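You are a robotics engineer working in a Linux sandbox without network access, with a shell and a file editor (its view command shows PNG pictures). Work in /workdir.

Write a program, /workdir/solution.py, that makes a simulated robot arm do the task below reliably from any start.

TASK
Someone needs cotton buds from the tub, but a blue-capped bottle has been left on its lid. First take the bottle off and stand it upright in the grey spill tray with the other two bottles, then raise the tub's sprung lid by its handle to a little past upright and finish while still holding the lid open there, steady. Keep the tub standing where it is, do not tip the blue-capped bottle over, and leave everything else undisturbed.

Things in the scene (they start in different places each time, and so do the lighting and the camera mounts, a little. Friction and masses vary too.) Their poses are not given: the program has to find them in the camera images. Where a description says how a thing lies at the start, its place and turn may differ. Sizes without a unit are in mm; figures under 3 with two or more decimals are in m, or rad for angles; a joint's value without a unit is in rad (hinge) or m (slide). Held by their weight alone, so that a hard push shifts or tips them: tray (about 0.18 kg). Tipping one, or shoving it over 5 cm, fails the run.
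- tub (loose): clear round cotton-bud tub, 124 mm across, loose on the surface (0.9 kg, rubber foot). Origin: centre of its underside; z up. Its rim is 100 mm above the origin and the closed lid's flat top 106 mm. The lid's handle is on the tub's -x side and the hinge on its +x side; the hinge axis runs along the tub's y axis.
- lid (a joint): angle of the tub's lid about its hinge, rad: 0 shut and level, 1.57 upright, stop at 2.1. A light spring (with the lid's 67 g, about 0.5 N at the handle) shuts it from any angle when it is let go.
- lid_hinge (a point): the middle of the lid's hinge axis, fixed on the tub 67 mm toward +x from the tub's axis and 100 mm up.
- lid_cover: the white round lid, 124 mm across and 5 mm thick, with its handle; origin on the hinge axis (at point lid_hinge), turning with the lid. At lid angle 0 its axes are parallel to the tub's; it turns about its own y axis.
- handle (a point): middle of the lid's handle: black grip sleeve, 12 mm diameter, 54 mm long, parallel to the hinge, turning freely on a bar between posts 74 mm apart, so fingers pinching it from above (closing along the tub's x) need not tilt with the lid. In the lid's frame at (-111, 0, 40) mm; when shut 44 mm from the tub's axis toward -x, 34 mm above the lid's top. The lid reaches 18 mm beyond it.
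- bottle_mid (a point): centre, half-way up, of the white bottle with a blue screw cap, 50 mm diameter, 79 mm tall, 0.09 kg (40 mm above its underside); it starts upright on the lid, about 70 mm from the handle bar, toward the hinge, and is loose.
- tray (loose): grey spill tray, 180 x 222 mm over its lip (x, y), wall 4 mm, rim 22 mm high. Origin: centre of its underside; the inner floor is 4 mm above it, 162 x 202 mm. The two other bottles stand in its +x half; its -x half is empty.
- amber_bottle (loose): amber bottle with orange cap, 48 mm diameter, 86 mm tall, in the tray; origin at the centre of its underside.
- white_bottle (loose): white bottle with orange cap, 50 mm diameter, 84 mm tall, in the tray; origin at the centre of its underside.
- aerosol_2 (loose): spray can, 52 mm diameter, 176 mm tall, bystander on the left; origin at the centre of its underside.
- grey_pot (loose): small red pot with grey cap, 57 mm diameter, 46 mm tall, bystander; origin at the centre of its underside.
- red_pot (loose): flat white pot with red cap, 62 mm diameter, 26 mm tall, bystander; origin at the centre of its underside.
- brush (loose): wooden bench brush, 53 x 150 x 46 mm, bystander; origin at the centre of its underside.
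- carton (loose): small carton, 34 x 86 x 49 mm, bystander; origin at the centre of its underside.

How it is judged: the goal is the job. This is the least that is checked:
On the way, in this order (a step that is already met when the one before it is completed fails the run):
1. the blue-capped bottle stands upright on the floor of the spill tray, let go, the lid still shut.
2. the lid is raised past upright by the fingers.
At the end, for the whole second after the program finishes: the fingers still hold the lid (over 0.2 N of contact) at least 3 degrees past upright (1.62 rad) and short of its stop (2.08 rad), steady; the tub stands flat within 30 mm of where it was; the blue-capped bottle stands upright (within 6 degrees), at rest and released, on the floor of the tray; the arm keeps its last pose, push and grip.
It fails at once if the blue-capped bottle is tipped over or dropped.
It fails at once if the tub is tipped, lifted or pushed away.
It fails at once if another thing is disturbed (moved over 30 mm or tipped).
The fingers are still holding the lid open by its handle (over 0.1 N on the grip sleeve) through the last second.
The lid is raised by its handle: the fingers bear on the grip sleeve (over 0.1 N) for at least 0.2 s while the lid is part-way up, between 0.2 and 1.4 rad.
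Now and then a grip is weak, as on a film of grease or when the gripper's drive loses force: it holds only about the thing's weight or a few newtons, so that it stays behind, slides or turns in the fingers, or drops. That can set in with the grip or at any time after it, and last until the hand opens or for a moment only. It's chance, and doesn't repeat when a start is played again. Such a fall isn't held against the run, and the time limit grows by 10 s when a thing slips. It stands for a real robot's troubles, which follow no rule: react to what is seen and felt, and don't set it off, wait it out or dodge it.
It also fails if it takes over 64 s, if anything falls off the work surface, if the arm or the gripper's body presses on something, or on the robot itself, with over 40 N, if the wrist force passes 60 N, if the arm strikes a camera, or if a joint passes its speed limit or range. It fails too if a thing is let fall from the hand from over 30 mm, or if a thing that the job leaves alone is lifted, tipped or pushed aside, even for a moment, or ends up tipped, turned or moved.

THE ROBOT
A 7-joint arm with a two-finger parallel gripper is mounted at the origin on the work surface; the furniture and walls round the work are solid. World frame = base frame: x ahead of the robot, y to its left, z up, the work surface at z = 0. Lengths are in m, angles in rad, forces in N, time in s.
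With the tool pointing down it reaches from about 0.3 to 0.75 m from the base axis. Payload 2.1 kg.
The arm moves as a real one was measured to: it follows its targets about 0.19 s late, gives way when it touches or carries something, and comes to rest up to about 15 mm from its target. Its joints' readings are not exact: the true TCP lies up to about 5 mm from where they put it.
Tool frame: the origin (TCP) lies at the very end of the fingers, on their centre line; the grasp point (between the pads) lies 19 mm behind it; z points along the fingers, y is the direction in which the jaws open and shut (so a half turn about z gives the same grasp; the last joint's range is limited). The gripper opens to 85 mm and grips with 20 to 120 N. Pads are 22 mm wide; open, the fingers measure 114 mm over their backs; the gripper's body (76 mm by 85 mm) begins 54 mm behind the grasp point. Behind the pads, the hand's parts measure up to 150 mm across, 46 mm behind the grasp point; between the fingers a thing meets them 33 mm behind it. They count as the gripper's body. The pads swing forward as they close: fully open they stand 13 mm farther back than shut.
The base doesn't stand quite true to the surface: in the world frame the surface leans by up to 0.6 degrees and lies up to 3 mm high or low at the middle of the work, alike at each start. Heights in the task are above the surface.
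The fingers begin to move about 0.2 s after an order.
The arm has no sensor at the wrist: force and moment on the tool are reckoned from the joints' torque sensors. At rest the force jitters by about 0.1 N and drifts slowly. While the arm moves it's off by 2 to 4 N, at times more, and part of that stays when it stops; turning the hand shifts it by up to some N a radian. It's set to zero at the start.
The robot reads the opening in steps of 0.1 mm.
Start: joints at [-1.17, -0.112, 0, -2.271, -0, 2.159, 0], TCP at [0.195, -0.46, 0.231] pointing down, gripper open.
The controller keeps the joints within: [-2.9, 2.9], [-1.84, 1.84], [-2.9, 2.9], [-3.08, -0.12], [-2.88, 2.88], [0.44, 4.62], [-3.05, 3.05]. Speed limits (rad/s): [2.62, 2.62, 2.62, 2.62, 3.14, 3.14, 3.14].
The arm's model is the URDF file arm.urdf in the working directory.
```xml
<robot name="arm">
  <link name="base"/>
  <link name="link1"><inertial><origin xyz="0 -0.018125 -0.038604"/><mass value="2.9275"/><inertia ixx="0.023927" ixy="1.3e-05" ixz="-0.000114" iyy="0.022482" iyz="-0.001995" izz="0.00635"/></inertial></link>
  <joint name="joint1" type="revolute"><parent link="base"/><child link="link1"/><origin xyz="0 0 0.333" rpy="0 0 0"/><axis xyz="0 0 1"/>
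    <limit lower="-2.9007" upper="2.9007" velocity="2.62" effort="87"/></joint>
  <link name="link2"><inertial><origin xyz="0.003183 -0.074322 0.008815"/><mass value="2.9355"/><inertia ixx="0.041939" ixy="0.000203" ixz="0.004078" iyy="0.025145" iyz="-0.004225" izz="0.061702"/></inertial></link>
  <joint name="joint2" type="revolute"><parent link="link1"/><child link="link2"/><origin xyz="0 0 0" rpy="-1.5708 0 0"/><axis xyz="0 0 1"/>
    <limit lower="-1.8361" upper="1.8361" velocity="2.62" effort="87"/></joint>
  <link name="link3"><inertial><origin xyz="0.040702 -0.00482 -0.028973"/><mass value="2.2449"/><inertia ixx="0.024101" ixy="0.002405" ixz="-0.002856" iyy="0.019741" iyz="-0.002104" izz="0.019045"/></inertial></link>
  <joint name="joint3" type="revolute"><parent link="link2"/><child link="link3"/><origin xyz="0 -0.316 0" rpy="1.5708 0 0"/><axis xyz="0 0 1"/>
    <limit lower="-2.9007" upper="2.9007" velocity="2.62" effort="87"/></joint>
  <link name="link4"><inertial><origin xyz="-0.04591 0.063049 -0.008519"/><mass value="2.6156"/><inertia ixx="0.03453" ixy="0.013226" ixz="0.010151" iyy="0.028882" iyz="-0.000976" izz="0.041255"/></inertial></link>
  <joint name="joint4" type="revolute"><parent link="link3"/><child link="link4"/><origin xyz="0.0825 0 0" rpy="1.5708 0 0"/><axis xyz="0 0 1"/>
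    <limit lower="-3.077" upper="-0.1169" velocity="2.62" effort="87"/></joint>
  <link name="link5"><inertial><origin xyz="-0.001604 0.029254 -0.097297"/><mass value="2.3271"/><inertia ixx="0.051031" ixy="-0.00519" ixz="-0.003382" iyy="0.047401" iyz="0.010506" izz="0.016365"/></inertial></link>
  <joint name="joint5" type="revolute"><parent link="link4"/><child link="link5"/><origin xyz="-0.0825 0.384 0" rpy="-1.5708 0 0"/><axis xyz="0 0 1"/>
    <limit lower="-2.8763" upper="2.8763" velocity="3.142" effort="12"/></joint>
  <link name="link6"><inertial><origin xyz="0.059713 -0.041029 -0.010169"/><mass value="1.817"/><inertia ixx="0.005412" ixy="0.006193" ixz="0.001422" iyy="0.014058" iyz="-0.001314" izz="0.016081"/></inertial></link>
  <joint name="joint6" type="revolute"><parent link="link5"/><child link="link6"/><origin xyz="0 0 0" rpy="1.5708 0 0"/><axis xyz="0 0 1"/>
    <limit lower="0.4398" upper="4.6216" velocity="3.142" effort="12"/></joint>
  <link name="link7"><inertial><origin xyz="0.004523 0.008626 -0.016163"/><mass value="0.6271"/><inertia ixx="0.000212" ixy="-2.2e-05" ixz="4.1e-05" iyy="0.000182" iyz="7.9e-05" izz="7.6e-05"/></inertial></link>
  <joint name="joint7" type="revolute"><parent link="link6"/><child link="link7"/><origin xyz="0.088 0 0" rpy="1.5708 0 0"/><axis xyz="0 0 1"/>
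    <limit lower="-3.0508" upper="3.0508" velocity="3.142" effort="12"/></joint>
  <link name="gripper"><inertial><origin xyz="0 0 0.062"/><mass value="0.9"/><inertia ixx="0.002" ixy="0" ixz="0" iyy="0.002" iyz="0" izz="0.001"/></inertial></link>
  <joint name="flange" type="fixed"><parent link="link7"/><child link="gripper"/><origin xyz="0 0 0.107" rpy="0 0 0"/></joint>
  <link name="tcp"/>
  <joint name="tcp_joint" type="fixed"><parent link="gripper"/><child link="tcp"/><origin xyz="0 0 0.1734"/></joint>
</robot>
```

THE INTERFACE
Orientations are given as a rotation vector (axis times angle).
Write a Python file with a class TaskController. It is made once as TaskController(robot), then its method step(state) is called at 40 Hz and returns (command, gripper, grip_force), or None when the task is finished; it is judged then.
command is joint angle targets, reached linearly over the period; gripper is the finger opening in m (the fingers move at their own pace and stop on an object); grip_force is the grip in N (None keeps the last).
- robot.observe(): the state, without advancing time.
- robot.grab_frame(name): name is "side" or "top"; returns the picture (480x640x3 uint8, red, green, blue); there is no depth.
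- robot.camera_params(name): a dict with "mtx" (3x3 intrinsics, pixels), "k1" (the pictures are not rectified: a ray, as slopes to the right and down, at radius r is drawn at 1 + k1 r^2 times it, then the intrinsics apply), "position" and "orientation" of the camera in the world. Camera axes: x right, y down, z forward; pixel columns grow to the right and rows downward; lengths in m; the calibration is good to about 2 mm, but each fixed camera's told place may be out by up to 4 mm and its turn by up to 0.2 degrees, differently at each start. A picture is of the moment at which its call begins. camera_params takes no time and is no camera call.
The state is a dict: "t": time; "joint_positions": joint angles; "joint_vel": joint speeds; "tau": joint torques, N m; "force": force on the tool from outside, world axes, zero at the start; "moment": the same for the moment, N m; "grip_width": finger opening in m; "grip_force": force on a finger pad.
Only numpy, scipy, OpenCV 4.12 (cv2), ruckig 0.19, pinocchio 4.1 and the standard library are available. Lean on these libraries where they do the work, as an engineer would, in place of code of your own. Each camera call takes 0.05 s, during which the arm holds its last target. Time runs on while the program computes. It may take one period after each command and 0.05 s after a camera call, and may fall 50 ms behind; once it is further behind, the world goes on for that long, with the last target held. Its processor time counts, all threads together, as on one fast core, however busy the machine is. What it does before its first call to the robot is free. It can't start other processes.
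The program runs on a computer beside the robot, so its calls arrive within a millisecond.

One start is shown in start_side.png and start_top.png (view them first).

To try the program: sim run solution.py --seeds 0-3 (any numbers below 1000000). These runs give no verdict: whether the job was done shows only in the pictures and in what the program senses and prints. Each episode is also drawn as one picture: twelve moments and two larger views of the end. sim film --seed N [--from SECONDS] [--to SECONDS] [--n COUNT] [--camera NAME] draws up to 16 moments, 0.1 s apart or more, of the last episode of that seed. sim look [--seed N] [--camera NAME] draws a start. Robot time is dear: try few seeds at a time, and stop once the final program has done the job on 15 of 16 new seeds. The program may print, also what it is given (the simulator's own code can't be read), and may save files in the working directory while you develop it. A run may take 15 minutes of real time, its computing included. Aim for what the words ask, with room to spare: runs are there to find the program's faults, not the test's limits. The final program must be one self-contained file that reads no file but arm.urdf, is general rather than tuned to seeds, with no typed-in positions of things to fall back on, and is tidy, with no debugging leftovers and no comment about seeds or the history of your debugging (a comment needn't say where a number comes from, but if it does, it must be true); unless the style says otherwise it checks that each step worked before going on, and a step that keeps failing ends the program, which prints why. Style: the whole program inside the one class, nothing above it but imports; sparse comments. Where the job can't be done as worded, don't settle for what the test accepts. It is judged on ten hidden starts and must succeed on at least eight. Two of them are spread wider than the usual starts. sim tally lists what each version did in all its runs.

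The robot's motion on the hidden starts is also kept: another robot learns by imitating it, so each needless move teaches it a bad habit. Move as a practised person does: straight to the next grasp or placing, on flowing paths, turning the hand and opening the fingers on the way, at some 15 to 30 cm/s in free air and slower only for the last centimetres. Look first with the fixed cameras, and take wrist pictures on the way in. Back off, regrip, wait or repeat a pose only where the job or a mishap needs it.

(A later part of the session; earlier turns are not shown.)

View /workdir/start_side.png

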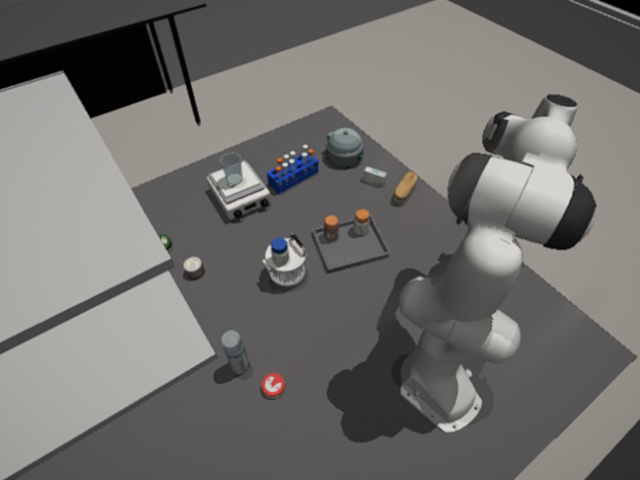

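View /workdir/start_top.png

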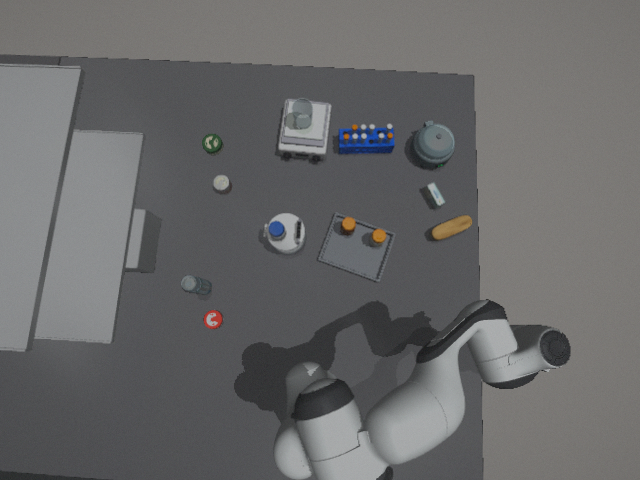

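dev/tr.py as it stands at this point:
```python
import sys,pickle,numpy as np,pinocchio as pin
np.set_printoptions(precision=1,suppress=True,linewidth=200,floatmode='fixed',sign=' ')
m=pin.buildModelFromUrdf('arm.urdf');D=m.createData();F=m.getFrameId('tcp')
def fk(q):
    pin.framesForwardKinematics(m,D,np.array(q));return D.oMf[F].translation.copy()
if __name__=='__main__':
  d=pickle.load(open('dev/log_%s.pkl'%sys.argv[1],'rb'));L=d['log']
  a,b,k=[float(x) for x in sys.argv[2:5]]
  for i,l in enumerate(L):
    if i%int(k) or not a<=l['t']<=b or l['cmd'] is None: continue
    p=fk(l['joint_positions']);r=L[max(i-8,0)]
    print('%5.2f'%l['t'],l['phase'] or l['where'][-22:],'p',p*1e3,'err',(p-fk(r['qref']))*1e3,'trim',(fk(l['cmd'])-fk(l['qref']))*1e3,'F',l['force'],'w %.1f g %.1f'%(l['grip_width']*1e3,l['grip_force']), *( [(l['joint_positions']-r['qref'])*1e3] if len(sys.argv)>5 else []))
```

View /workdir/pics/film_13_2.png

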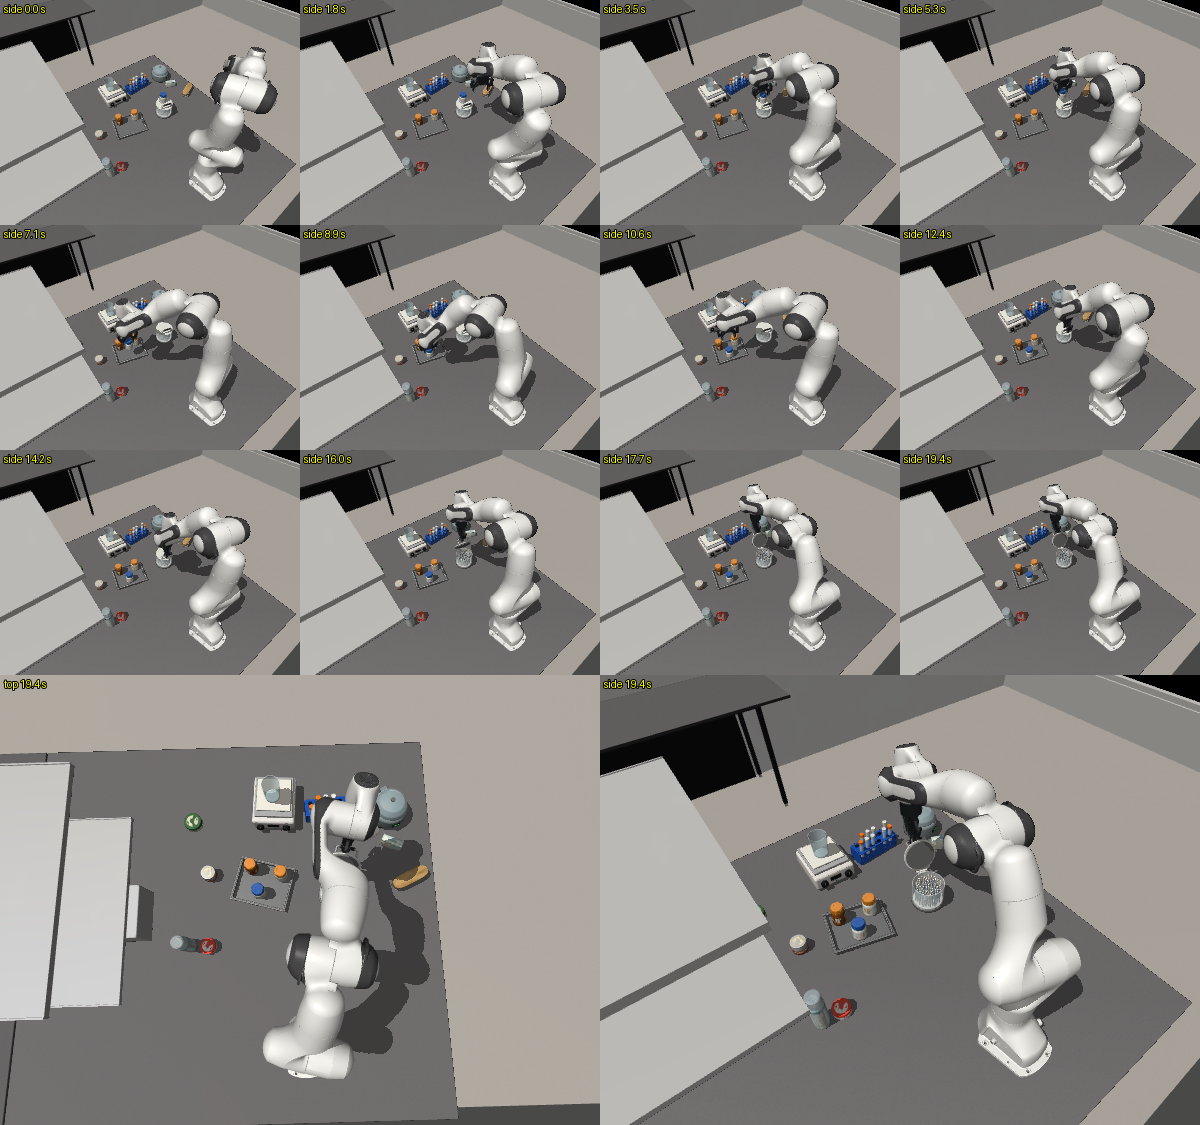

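```bash
cd /workdir; cat > dev/idn.py <<'E'
import sys,pickle,numpy as np,pinocchio as pin
from scipy.signal import savgol_filter as sg
np.set_printoptions(precision=4,suppress=True,linewidth=200)
m=pin.buildModelFromUrdf('arm.urdf');D=m.createData()
L=pickle.load(open('dev/log_%s.pkl'%sys.argv[1],'rb'))['log'][1:-1]
t=np.array([l['t'] for l in L]);print(t[:5],np.diff(t).max())
q=np.array([l['joint_positions'] for l in L]);c=np.array([l['cmd'] for l in L]);ph=np.array([l['phase'] for l in L])
v=sg(q,7,3,deriv=1,delta=.025,axis=0);a=sg(q,9,3,deriv=2,delta=.025,axis=0)
Ma=np.array([pin.rnea(m,D,q[i],v[i],a[i])-pin.rnea(m,D,q[i],0*v[i],0*a[i]) for i in range(len(q))])
for j in range(7):
  for d in (1,2,3,4):
    e=np.roll(c[:,j],d)-q[:,j]
    k=np.isin(ph,(1,3,6,4,2))&(abs(v[:,j])>.01);k[:10]=0
    if k.sum()<20: continue
    X=np.c_[v[:,j],np.sign(v[:,j]),Ma[:,j],a[:,j],np.ones(len(q)),ph==3][k]
    w=np.linalg.lstsq(X,e[k],rcond=None)[0]
    print(j+1,d,w,'rms %.5f'%np.std(X@w-e[k]),k.sum())
E
python3 dev/idn.py 0.2219; python3 dev/tr.py 0.2219 0 10 6 j | cut -d']' -f1,5-
```

```text
[0.125 0.15  0.175 0.2   0.225] 0.02500000000000213
1 1 [ 0.1644  0.0181  0.0034  0.0019  0.0042 -0.002 ] rms 0.00312 284
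1 2 [ 0.14    0.0179  0.0029 -0.001   0.0042 -0.0018] rms 0.00312 284
1 3 [ 0.1152  0.0177  0.0026 -0.0036  0.0042 -0.0017] rms 0.00319 284
1 4 [ 0.0902  0.0176  0.0023 -0.0057  0.0043 -0.0017] rms 0.00332 284
2 1 [ 0.1762  0.0189 -0.0004  0.028  -0.0101 -0.0001] rms 0.01059 322
2 2 [ 0.1614  0.0175  0.001   0.0214 -0.01   -0.0004] rms 0.00982 322
2 3 [ 0.1454  0.0162  0.0024  0.015  -0.01   -0.0008] rms 0.00926 322
2 4 [ 0.1284  0.015   0.0037  0.0091 -0.0099 -0.0011] rms 0.00887 322
3 1 [ 0.2288  0.0079 -0.0097  0.0424 -0.0064 -0.0085] rms 0.01052 248
3 2 [ 0.2129  0.0077 -0.01    0.0397 -0.0064 -0.0084] rms 0.01038 248
3 3 [ 0.1955  0.0076 -0.0103  0.0372 -0.0065 -0.0083] rms 0.01025 248
3 4 [ 0.1768  0.0075 -0.0105  0.0349 -0.0065 -0.0082] rms 0.01013 248
4 1 [ 0.2677  0.0055 -0.0059  0.0212 -0.0063  0.0068] rms 0.01158 302
4 2 [ 0.247   0.0054 -0.005   0.0154 -0.0062  0.0071] rms 0.01134 302
4 3 [ 0.2254  0.0051 -0.0043  0.01   -0.0062  0.0074] rms 0.01121 302
4 4 [ 0.203   0.0048 -0.0035  0.0051 -0.0062  0.0076] rms 0.01115 302
5 1 [0.1424 0.0122 0.1144 0.0104 0.0008 0.    ] rms 0.00043 45
5 2 [0.1222 0.0121 0.1377 0.0068 0.001  0.    ] rms 0.00041 45
5 3 [0.1017 0.012  0.1557 0.0035 0.0011 0.    ] rms 0.00043 45
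5 4 [0.0815 0.0119 0.1676 0.0006 0.0011 0.    ] rms 0.00046 45
6 1 [ 0.1623  0.0257 -0.0192  0.016   0.0022 -0.0023] rms 0.00556 251
6 2 [ 0.145   0.025  -0.0223  0.0119  0.0021 -0.0031] rms 0.00513 251
6 3 [ 0.1262  0.0244 -0.0262  0.0081  0.002  -0.0039] rms 0.00498 251
6 4 [ 0.1059  0.024  -0.0306  0.0045  0.002  -0.0045] rms 0.00500 251
7 1 [ 0.2112  0.0067 -4.2016  0.0134  0.0001 -0.0058] rms 0.00614 178
7 2 [ 0.1877  0.0066 -4.4405  0.0091 -0.0001 -0.0058] rms 0.00574 178
7 3 [ 0.1634  0.0066 -4.6075  0.0054 -0.0001 -0.0059] rms 0.00551 178
7 4 [ 0.1385  0.0067 -4.7079  0.0021 -0.0002 -0.0059] rms 0.00543 178
 0.00 1 p [ 195.0 -460.2  231.2] w 85.4 g 0.0 [-0.0  0.2 -0.0  0.4  0.0 -0.5 -0.0]
 0.25 1 p [ 195.0 -460.2  231.2] w 85.4 g 0.0 [-0.0  0.2 -0.0  0.4  0.0 -0.5 -0.0]
 0.40 1 p [ 195.0 -460.0  231.0] w 85.0 g 0.0 [-0.7  0.6 -0.3  1.1 -0.1 -1.2  0.0]
 0.55 1 p [ 197.5 -457.6  229.7] w 85.0 g 0.0 [-5.4  5.2  0.7  5.6 -0.6 -3.9  0.3]
 0.70 1 p [ 207.8 -450.3  227.2] w 85.0 g 0.0 [-8.4 18.2  1.8 14.9 -2.2 -5.9  0.8]
 0.85 1 p [ 227.3 -434.8  225.2] w 85.0 g 0.0 [-8.1 30.3  3.0 23.8 -5.2 -8.0  0.7]
 1.00 1 p [ 254.5 -410.3  225.8] w 85.0 g 0.0 [ -6.6  31.5   4.4  26.2  -9.4 -10.0  -1.4]
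 1.15 1 p [ 287.9 -377.1  228.0] w 85.0 g 0.0 [ -5.3  21.8   5.7  20.6  -8.9 -11.2  -3.7]
 1.30 1 p [ 324.6 -338.1  230.5] w 85.0 g 0.0 [ -4.3   5.5   6.6   9.1  -6.7 -11.5  -2.0]
 1.45 1 p [ 362.4 -296.6  232.0] w 85.0 g 0.0 [ -3.5 -12.5   6.5  -6.7  -4.5  -9.0   0.5]
 1.60 1 p [ 397.3 -254.6  232.9] w 85.0 g 0.0 [ -2.8 -40.2   5.7 -35.6  -1.7   0.4   1.5]
 1.75 1 p [ 432.2 -216.5  235.1] w 85.0 g 0.0 [ -2.8 -59.8   5.6 -54.3   4.5   6.9   0.5]
 1.90 1 p [ 468.2 -184.0  235.6] w 85.0 g 0.0 [ -8.8 -58.5  12.6 -55.3  12.4  14.6  -1.2]
 2.05 1 p [ 501.3 -158.1  232.8] w 85.0 g 0.0 [-12.2 -40.2  17.0 -44.8  19.2  24.2  -0.2]
 2.20 1 p [ 527.6 -141.0  228.0] w 85.0 g 0.0 [ -9.4 -15.0  13.3 -28.9  20.2  33.3   3.9]
 2.35 1 p [ 544.7 -132.4  223.6] w 85.0 g 0.0 [ -4.6   7.4   7.2 -12.1  13.7  36.4   8.5]
 2.50 1 p [ 552.0 -129.7  219.3] w 85.0 g 0.0 [-0.4 18.7  1.9  4.1  6.8 25.6 11.2]
 2.65 1 p [ 550.8 -129.9  210.2] w 85.0 g 0.0 [ 2.1 18.4 -1.7 22.3  2.3 -8.6  9.0]
 2.80 1 p [ 548.9 -131.1  194.1] w 85.0 g 0.0 [  2.2  15.6  -4.0  40.2   0.5 -43.8   4.4]
 2.95 1 p [ 548.3 -131.5  170.7] w 85.0 g 0.0 [  1.9  14.6  -4.5  39.1  -0.2 -45.7   1.2]
 3.10 1 p [ 547.2 -130.8  149.3] w 85.0 g 0.0 [  2.2  18.0  -3.8  28.9  -0.8 -31.7  -0.0]
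 3.25 2 p [ 546.5 -130.0  139.3] w 85.0 g 0.0 [  2.4  20.6  -2.8  19.2  -1.3 -16.2  -0.1]
 3.40 2 p [ 547.7 -130.0  138.7] w 85.0 g 0.0 [ 2.2 20.4 -1.9 16.2 -1.7 -7.2  0.1]
 3.55 2 p [ 549.0 -130.3  139.2] w 85.0 g 0.0 [ 1.5 20.2 -1.3 16.2 -1.9 -2.7  0.1]
 3.70 2 p [ 549.4 -130.5  140.2] w 85.0 g 0.0 [ 0.9 18.4 -0.8 15.9 -2.1 -1.8  0.2]
 3.85 2 p [ 549.0 -130.5  141.7] w 72.8 g 0.0 [ 0.5 13.9 -0.6 13.4 -2.2 -1.8  0.3]
 4.00 2 p [ 548.0 -130.6  143.2] w 51.1 g 0.2 [ 0.2  8.0 -0.8  9.0 -2.4 -1.8  0.2]
 4.15 2 p [ 546.7 -130.3  144.1] w 47.6 g 41.2 [ 0.2  2.6 -0.8  4.1 -2.4 -1.5  0.2]
 4.30 2 p [ 546.2 -130.0  143.9] w 47.6 g 41.4 [ 0.3  1.2 -0.7  1.1 -2.4  0.7  0.2]
 4.45 2 p [ 546.0 -129.9  143.9] w 47.6 g 41.3 [ 0.4  0.5 -0.6  0.1 -2.4  1.0  0.2]
 4.60 3 p [ 545.9 -129.9  143.9] w 47.6 g 41.3 [ 0.4  0.3 -0.6 -0.2 -2.5  1.1  0.2]
 4.75 3 p [ 545.9 -129.8  144.0] w 47.6 g 41.3 [ 0.4  0.1 -0.6 -0.3 -2.5  1.1  0.2]
 4.90 3 p [ 546.3 -129.9  145.3] w 47.6 g 41.2 [ 0.4  3.0 -0.5 -2.8 -2.5  8.9  0.2]
 5.05 3 p [ 548.3 -130.3  152.9] w 47.6 g 41.2 [  0.5   8.6  -0.5 -12.8  -2.5  36.3   0.2]
 5.20 3 p [ 547.1 -130.0  169.8] w 47.6 g 41.3 [  0.6   5.6  -0.5 -24.3  -2.5  48.2   0.2]
 5.35 3 p [ 545.6 -127.9  192.6] w 47.6 g 41.3 [  1.1  -5.5  -2.1 -25.7  -2.3  38.2  -4.1]
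 5.50 3 p [ 544.0 -118.8  210.0] w 47.6 g 41.2 [  2.8 -15.6  -9.2 -19.2  -1.6  20.7 -19.6]
 5.65 3 p [544.7 -96.2 216.3] w 47.6 g 41.2 [  4.4 -13.0 -14.5  -2.3  -0.8   1.5 -25.5]
 5.80 3 p [547.1 -57.7 214.6] w 47.6 g 41.2 [  4.1   1.9 -11.1  13.8  -0.3  -6.7 -21.7]
 5.95 3 p [546.0  -8.1 210.5] w 47.6 g 41.2 [  4.3  12.7  -4.8  18.5  -0.0  -9.6 -13.7]
 6.10 3 p [ 542.3   44.0  208.7] w 47.6 g 41.3 [ 4.7 12.1  0.4 13.6  0.6 -9.6 -6.5]
 6.25 3 p [ 536.5   90.8  208.7] w 47.6 g 41.3 [ 4.3  0.5  2.9 -1.0  1.9 -6.6 -2.1]
 6.40 3 p [ 529.7  127.1  209.3] w 47.6 g 41.3 [  1.0 -17.0   6.2 -21.9   3.3  -1.7   0.3]
 6.55 3 p [ 525.7  151.7  211.6] w 47.6 g 41.3 [ -7.8 -33.1  15.3 -35.6   3.7   1.1   2.9]
 6.70 3 p [ 524.0  162.5  208.2] w 47.6 g 41.3 [-10.5 -41.6  15.8 -32.1   3.4 -14.6   3.9]
 6.85 3 p [ 528.5  163.8  191.7] w 47.6 g 41.3 [ -9.2 -35.5   9.9 -12.7   2.7 -29.8   2.9]
 7.00 3 p [ 535.6  162.8  160.1] w 47.6 g 41.3 [ -7.9 -18.5   3.2   6.9   2.1 -32.0   3.3]
 7.15 3 p [ 538.5  162.9  119.8] w 47.6 g 41.3 [ -5.4  -0.5  -0.5  13.6   1.7 -23.5   3.6]
 7.30 3 p [ 538.1  164.0   83.4] w 47.6 g 41.3 [ -1.7  14.0  -1.8  13.8   1.0 -12.4   4.1]
 7.45 3 p [ 537.5  165.3   60.8] w 47.6 g 41.3 [ 1.4 22.5 -2.2 13.6  0.3 -4.1  4.6]
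 7.60 4 p [ 538.2  166.2   54.3] w 47.6 g 41.3 [ 2.6 23.7 -2.1 14.1 -0.5 -0.3  5.1]
 7.75 4 p [ 539.5  166.5   54.7] w 47.6 g 41.3 [ 2.5 18.4 -2.0 14.3 -1.1 -0.8  5.5]
 7.90 4 p [ 539.7  166.4   54.2] w 47.6 g 41.3 [ 2.2  9.4 -2.0 12.5 -1.5 -5.8  5.8]
 8.05 4 p [ 539.2  166.2   51.3] w 47.6 g 41.3 [ 2.1  4.3 -2.0  9.6 -1.7 -7.2  6.0]
 8.20 4 p [ 538.8  166.0   46.6] w 47.6 g 41.3 [ 2.2  3.9 -2.0  8.2 -2.0 -6.5  6.1]
 8.35 4 p [ 538.6  166.0   41.5] w 47.6 g 41.3 [ 2.2  4.8 -2.1  7.9 -2.1 -5.6  6.2]
 8.50 4 p [ 539.4  165.7   39.3] w 47.6 g 41.3 [ 2.3  0.2 -2.8  7.5 -2.3 -7.0  6.3]
 8.65 4 p [ 539.4  165.8   39.3] w 47.6 g 41.3 [  2.2  -4.7  -2.7   7.2  -2.4 -11.6   6.4]
 8.80 5 p [ 539.4  165.8   39.3] w 47.6 g 41.3 [  2.1  -4.7  -2.6   7.2  -2.5 -11.6   6.4]
 8.95 5 p [ 539.4  165.8   39.3] w 47.6 g 41.3 [  2.1  -4.7  -2.6   7.2  -2.5 -11.6   6.4]
 9.10 5 p [ 539.4  165.9   38.4] w 60.6 g 0.0 [ 2.2 -2.8 -2.5  7.2 -2.6 -9.6  6.4]
 9.25 5 p [ 539.1  166.0   36.4] w 81.2 g 0.0 [ 2.6  1.3 -2.5  7.2 -2.6 -6.2  6.5]
 9.40 5 p [ 539.0  166.0   35.7] w 85.0 g 0.0 [ 2.6  2.7 -2.5  7.2 -2.6 -5.0  6.5]
 9.55 6 p [ 539.0  166.0   35.7] w 85.0 g 0.0 [ 2.6  2.7 -2.5  7.2 -2.6 -4.9  6.5]
 9.70 6 p [ 539.0  166.0   35.7] w 85.0 g 0.0 [ 2.6  2.8 -2.5  7.2 -2.6 -4.8  6.5]
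 9.85 6 p [ 539.1  166.1   35.8] w 85.0 g 0.0 [ 2.6 10.0 -2.4  7.6 -2.6  2.3  6.5]
10.00 6 p [ 542.1  167.0   42.0] w 85.0 g 0.0 [ 2.6 29.9 -2.4  8.4 -2.6 31.9  6.5]
```

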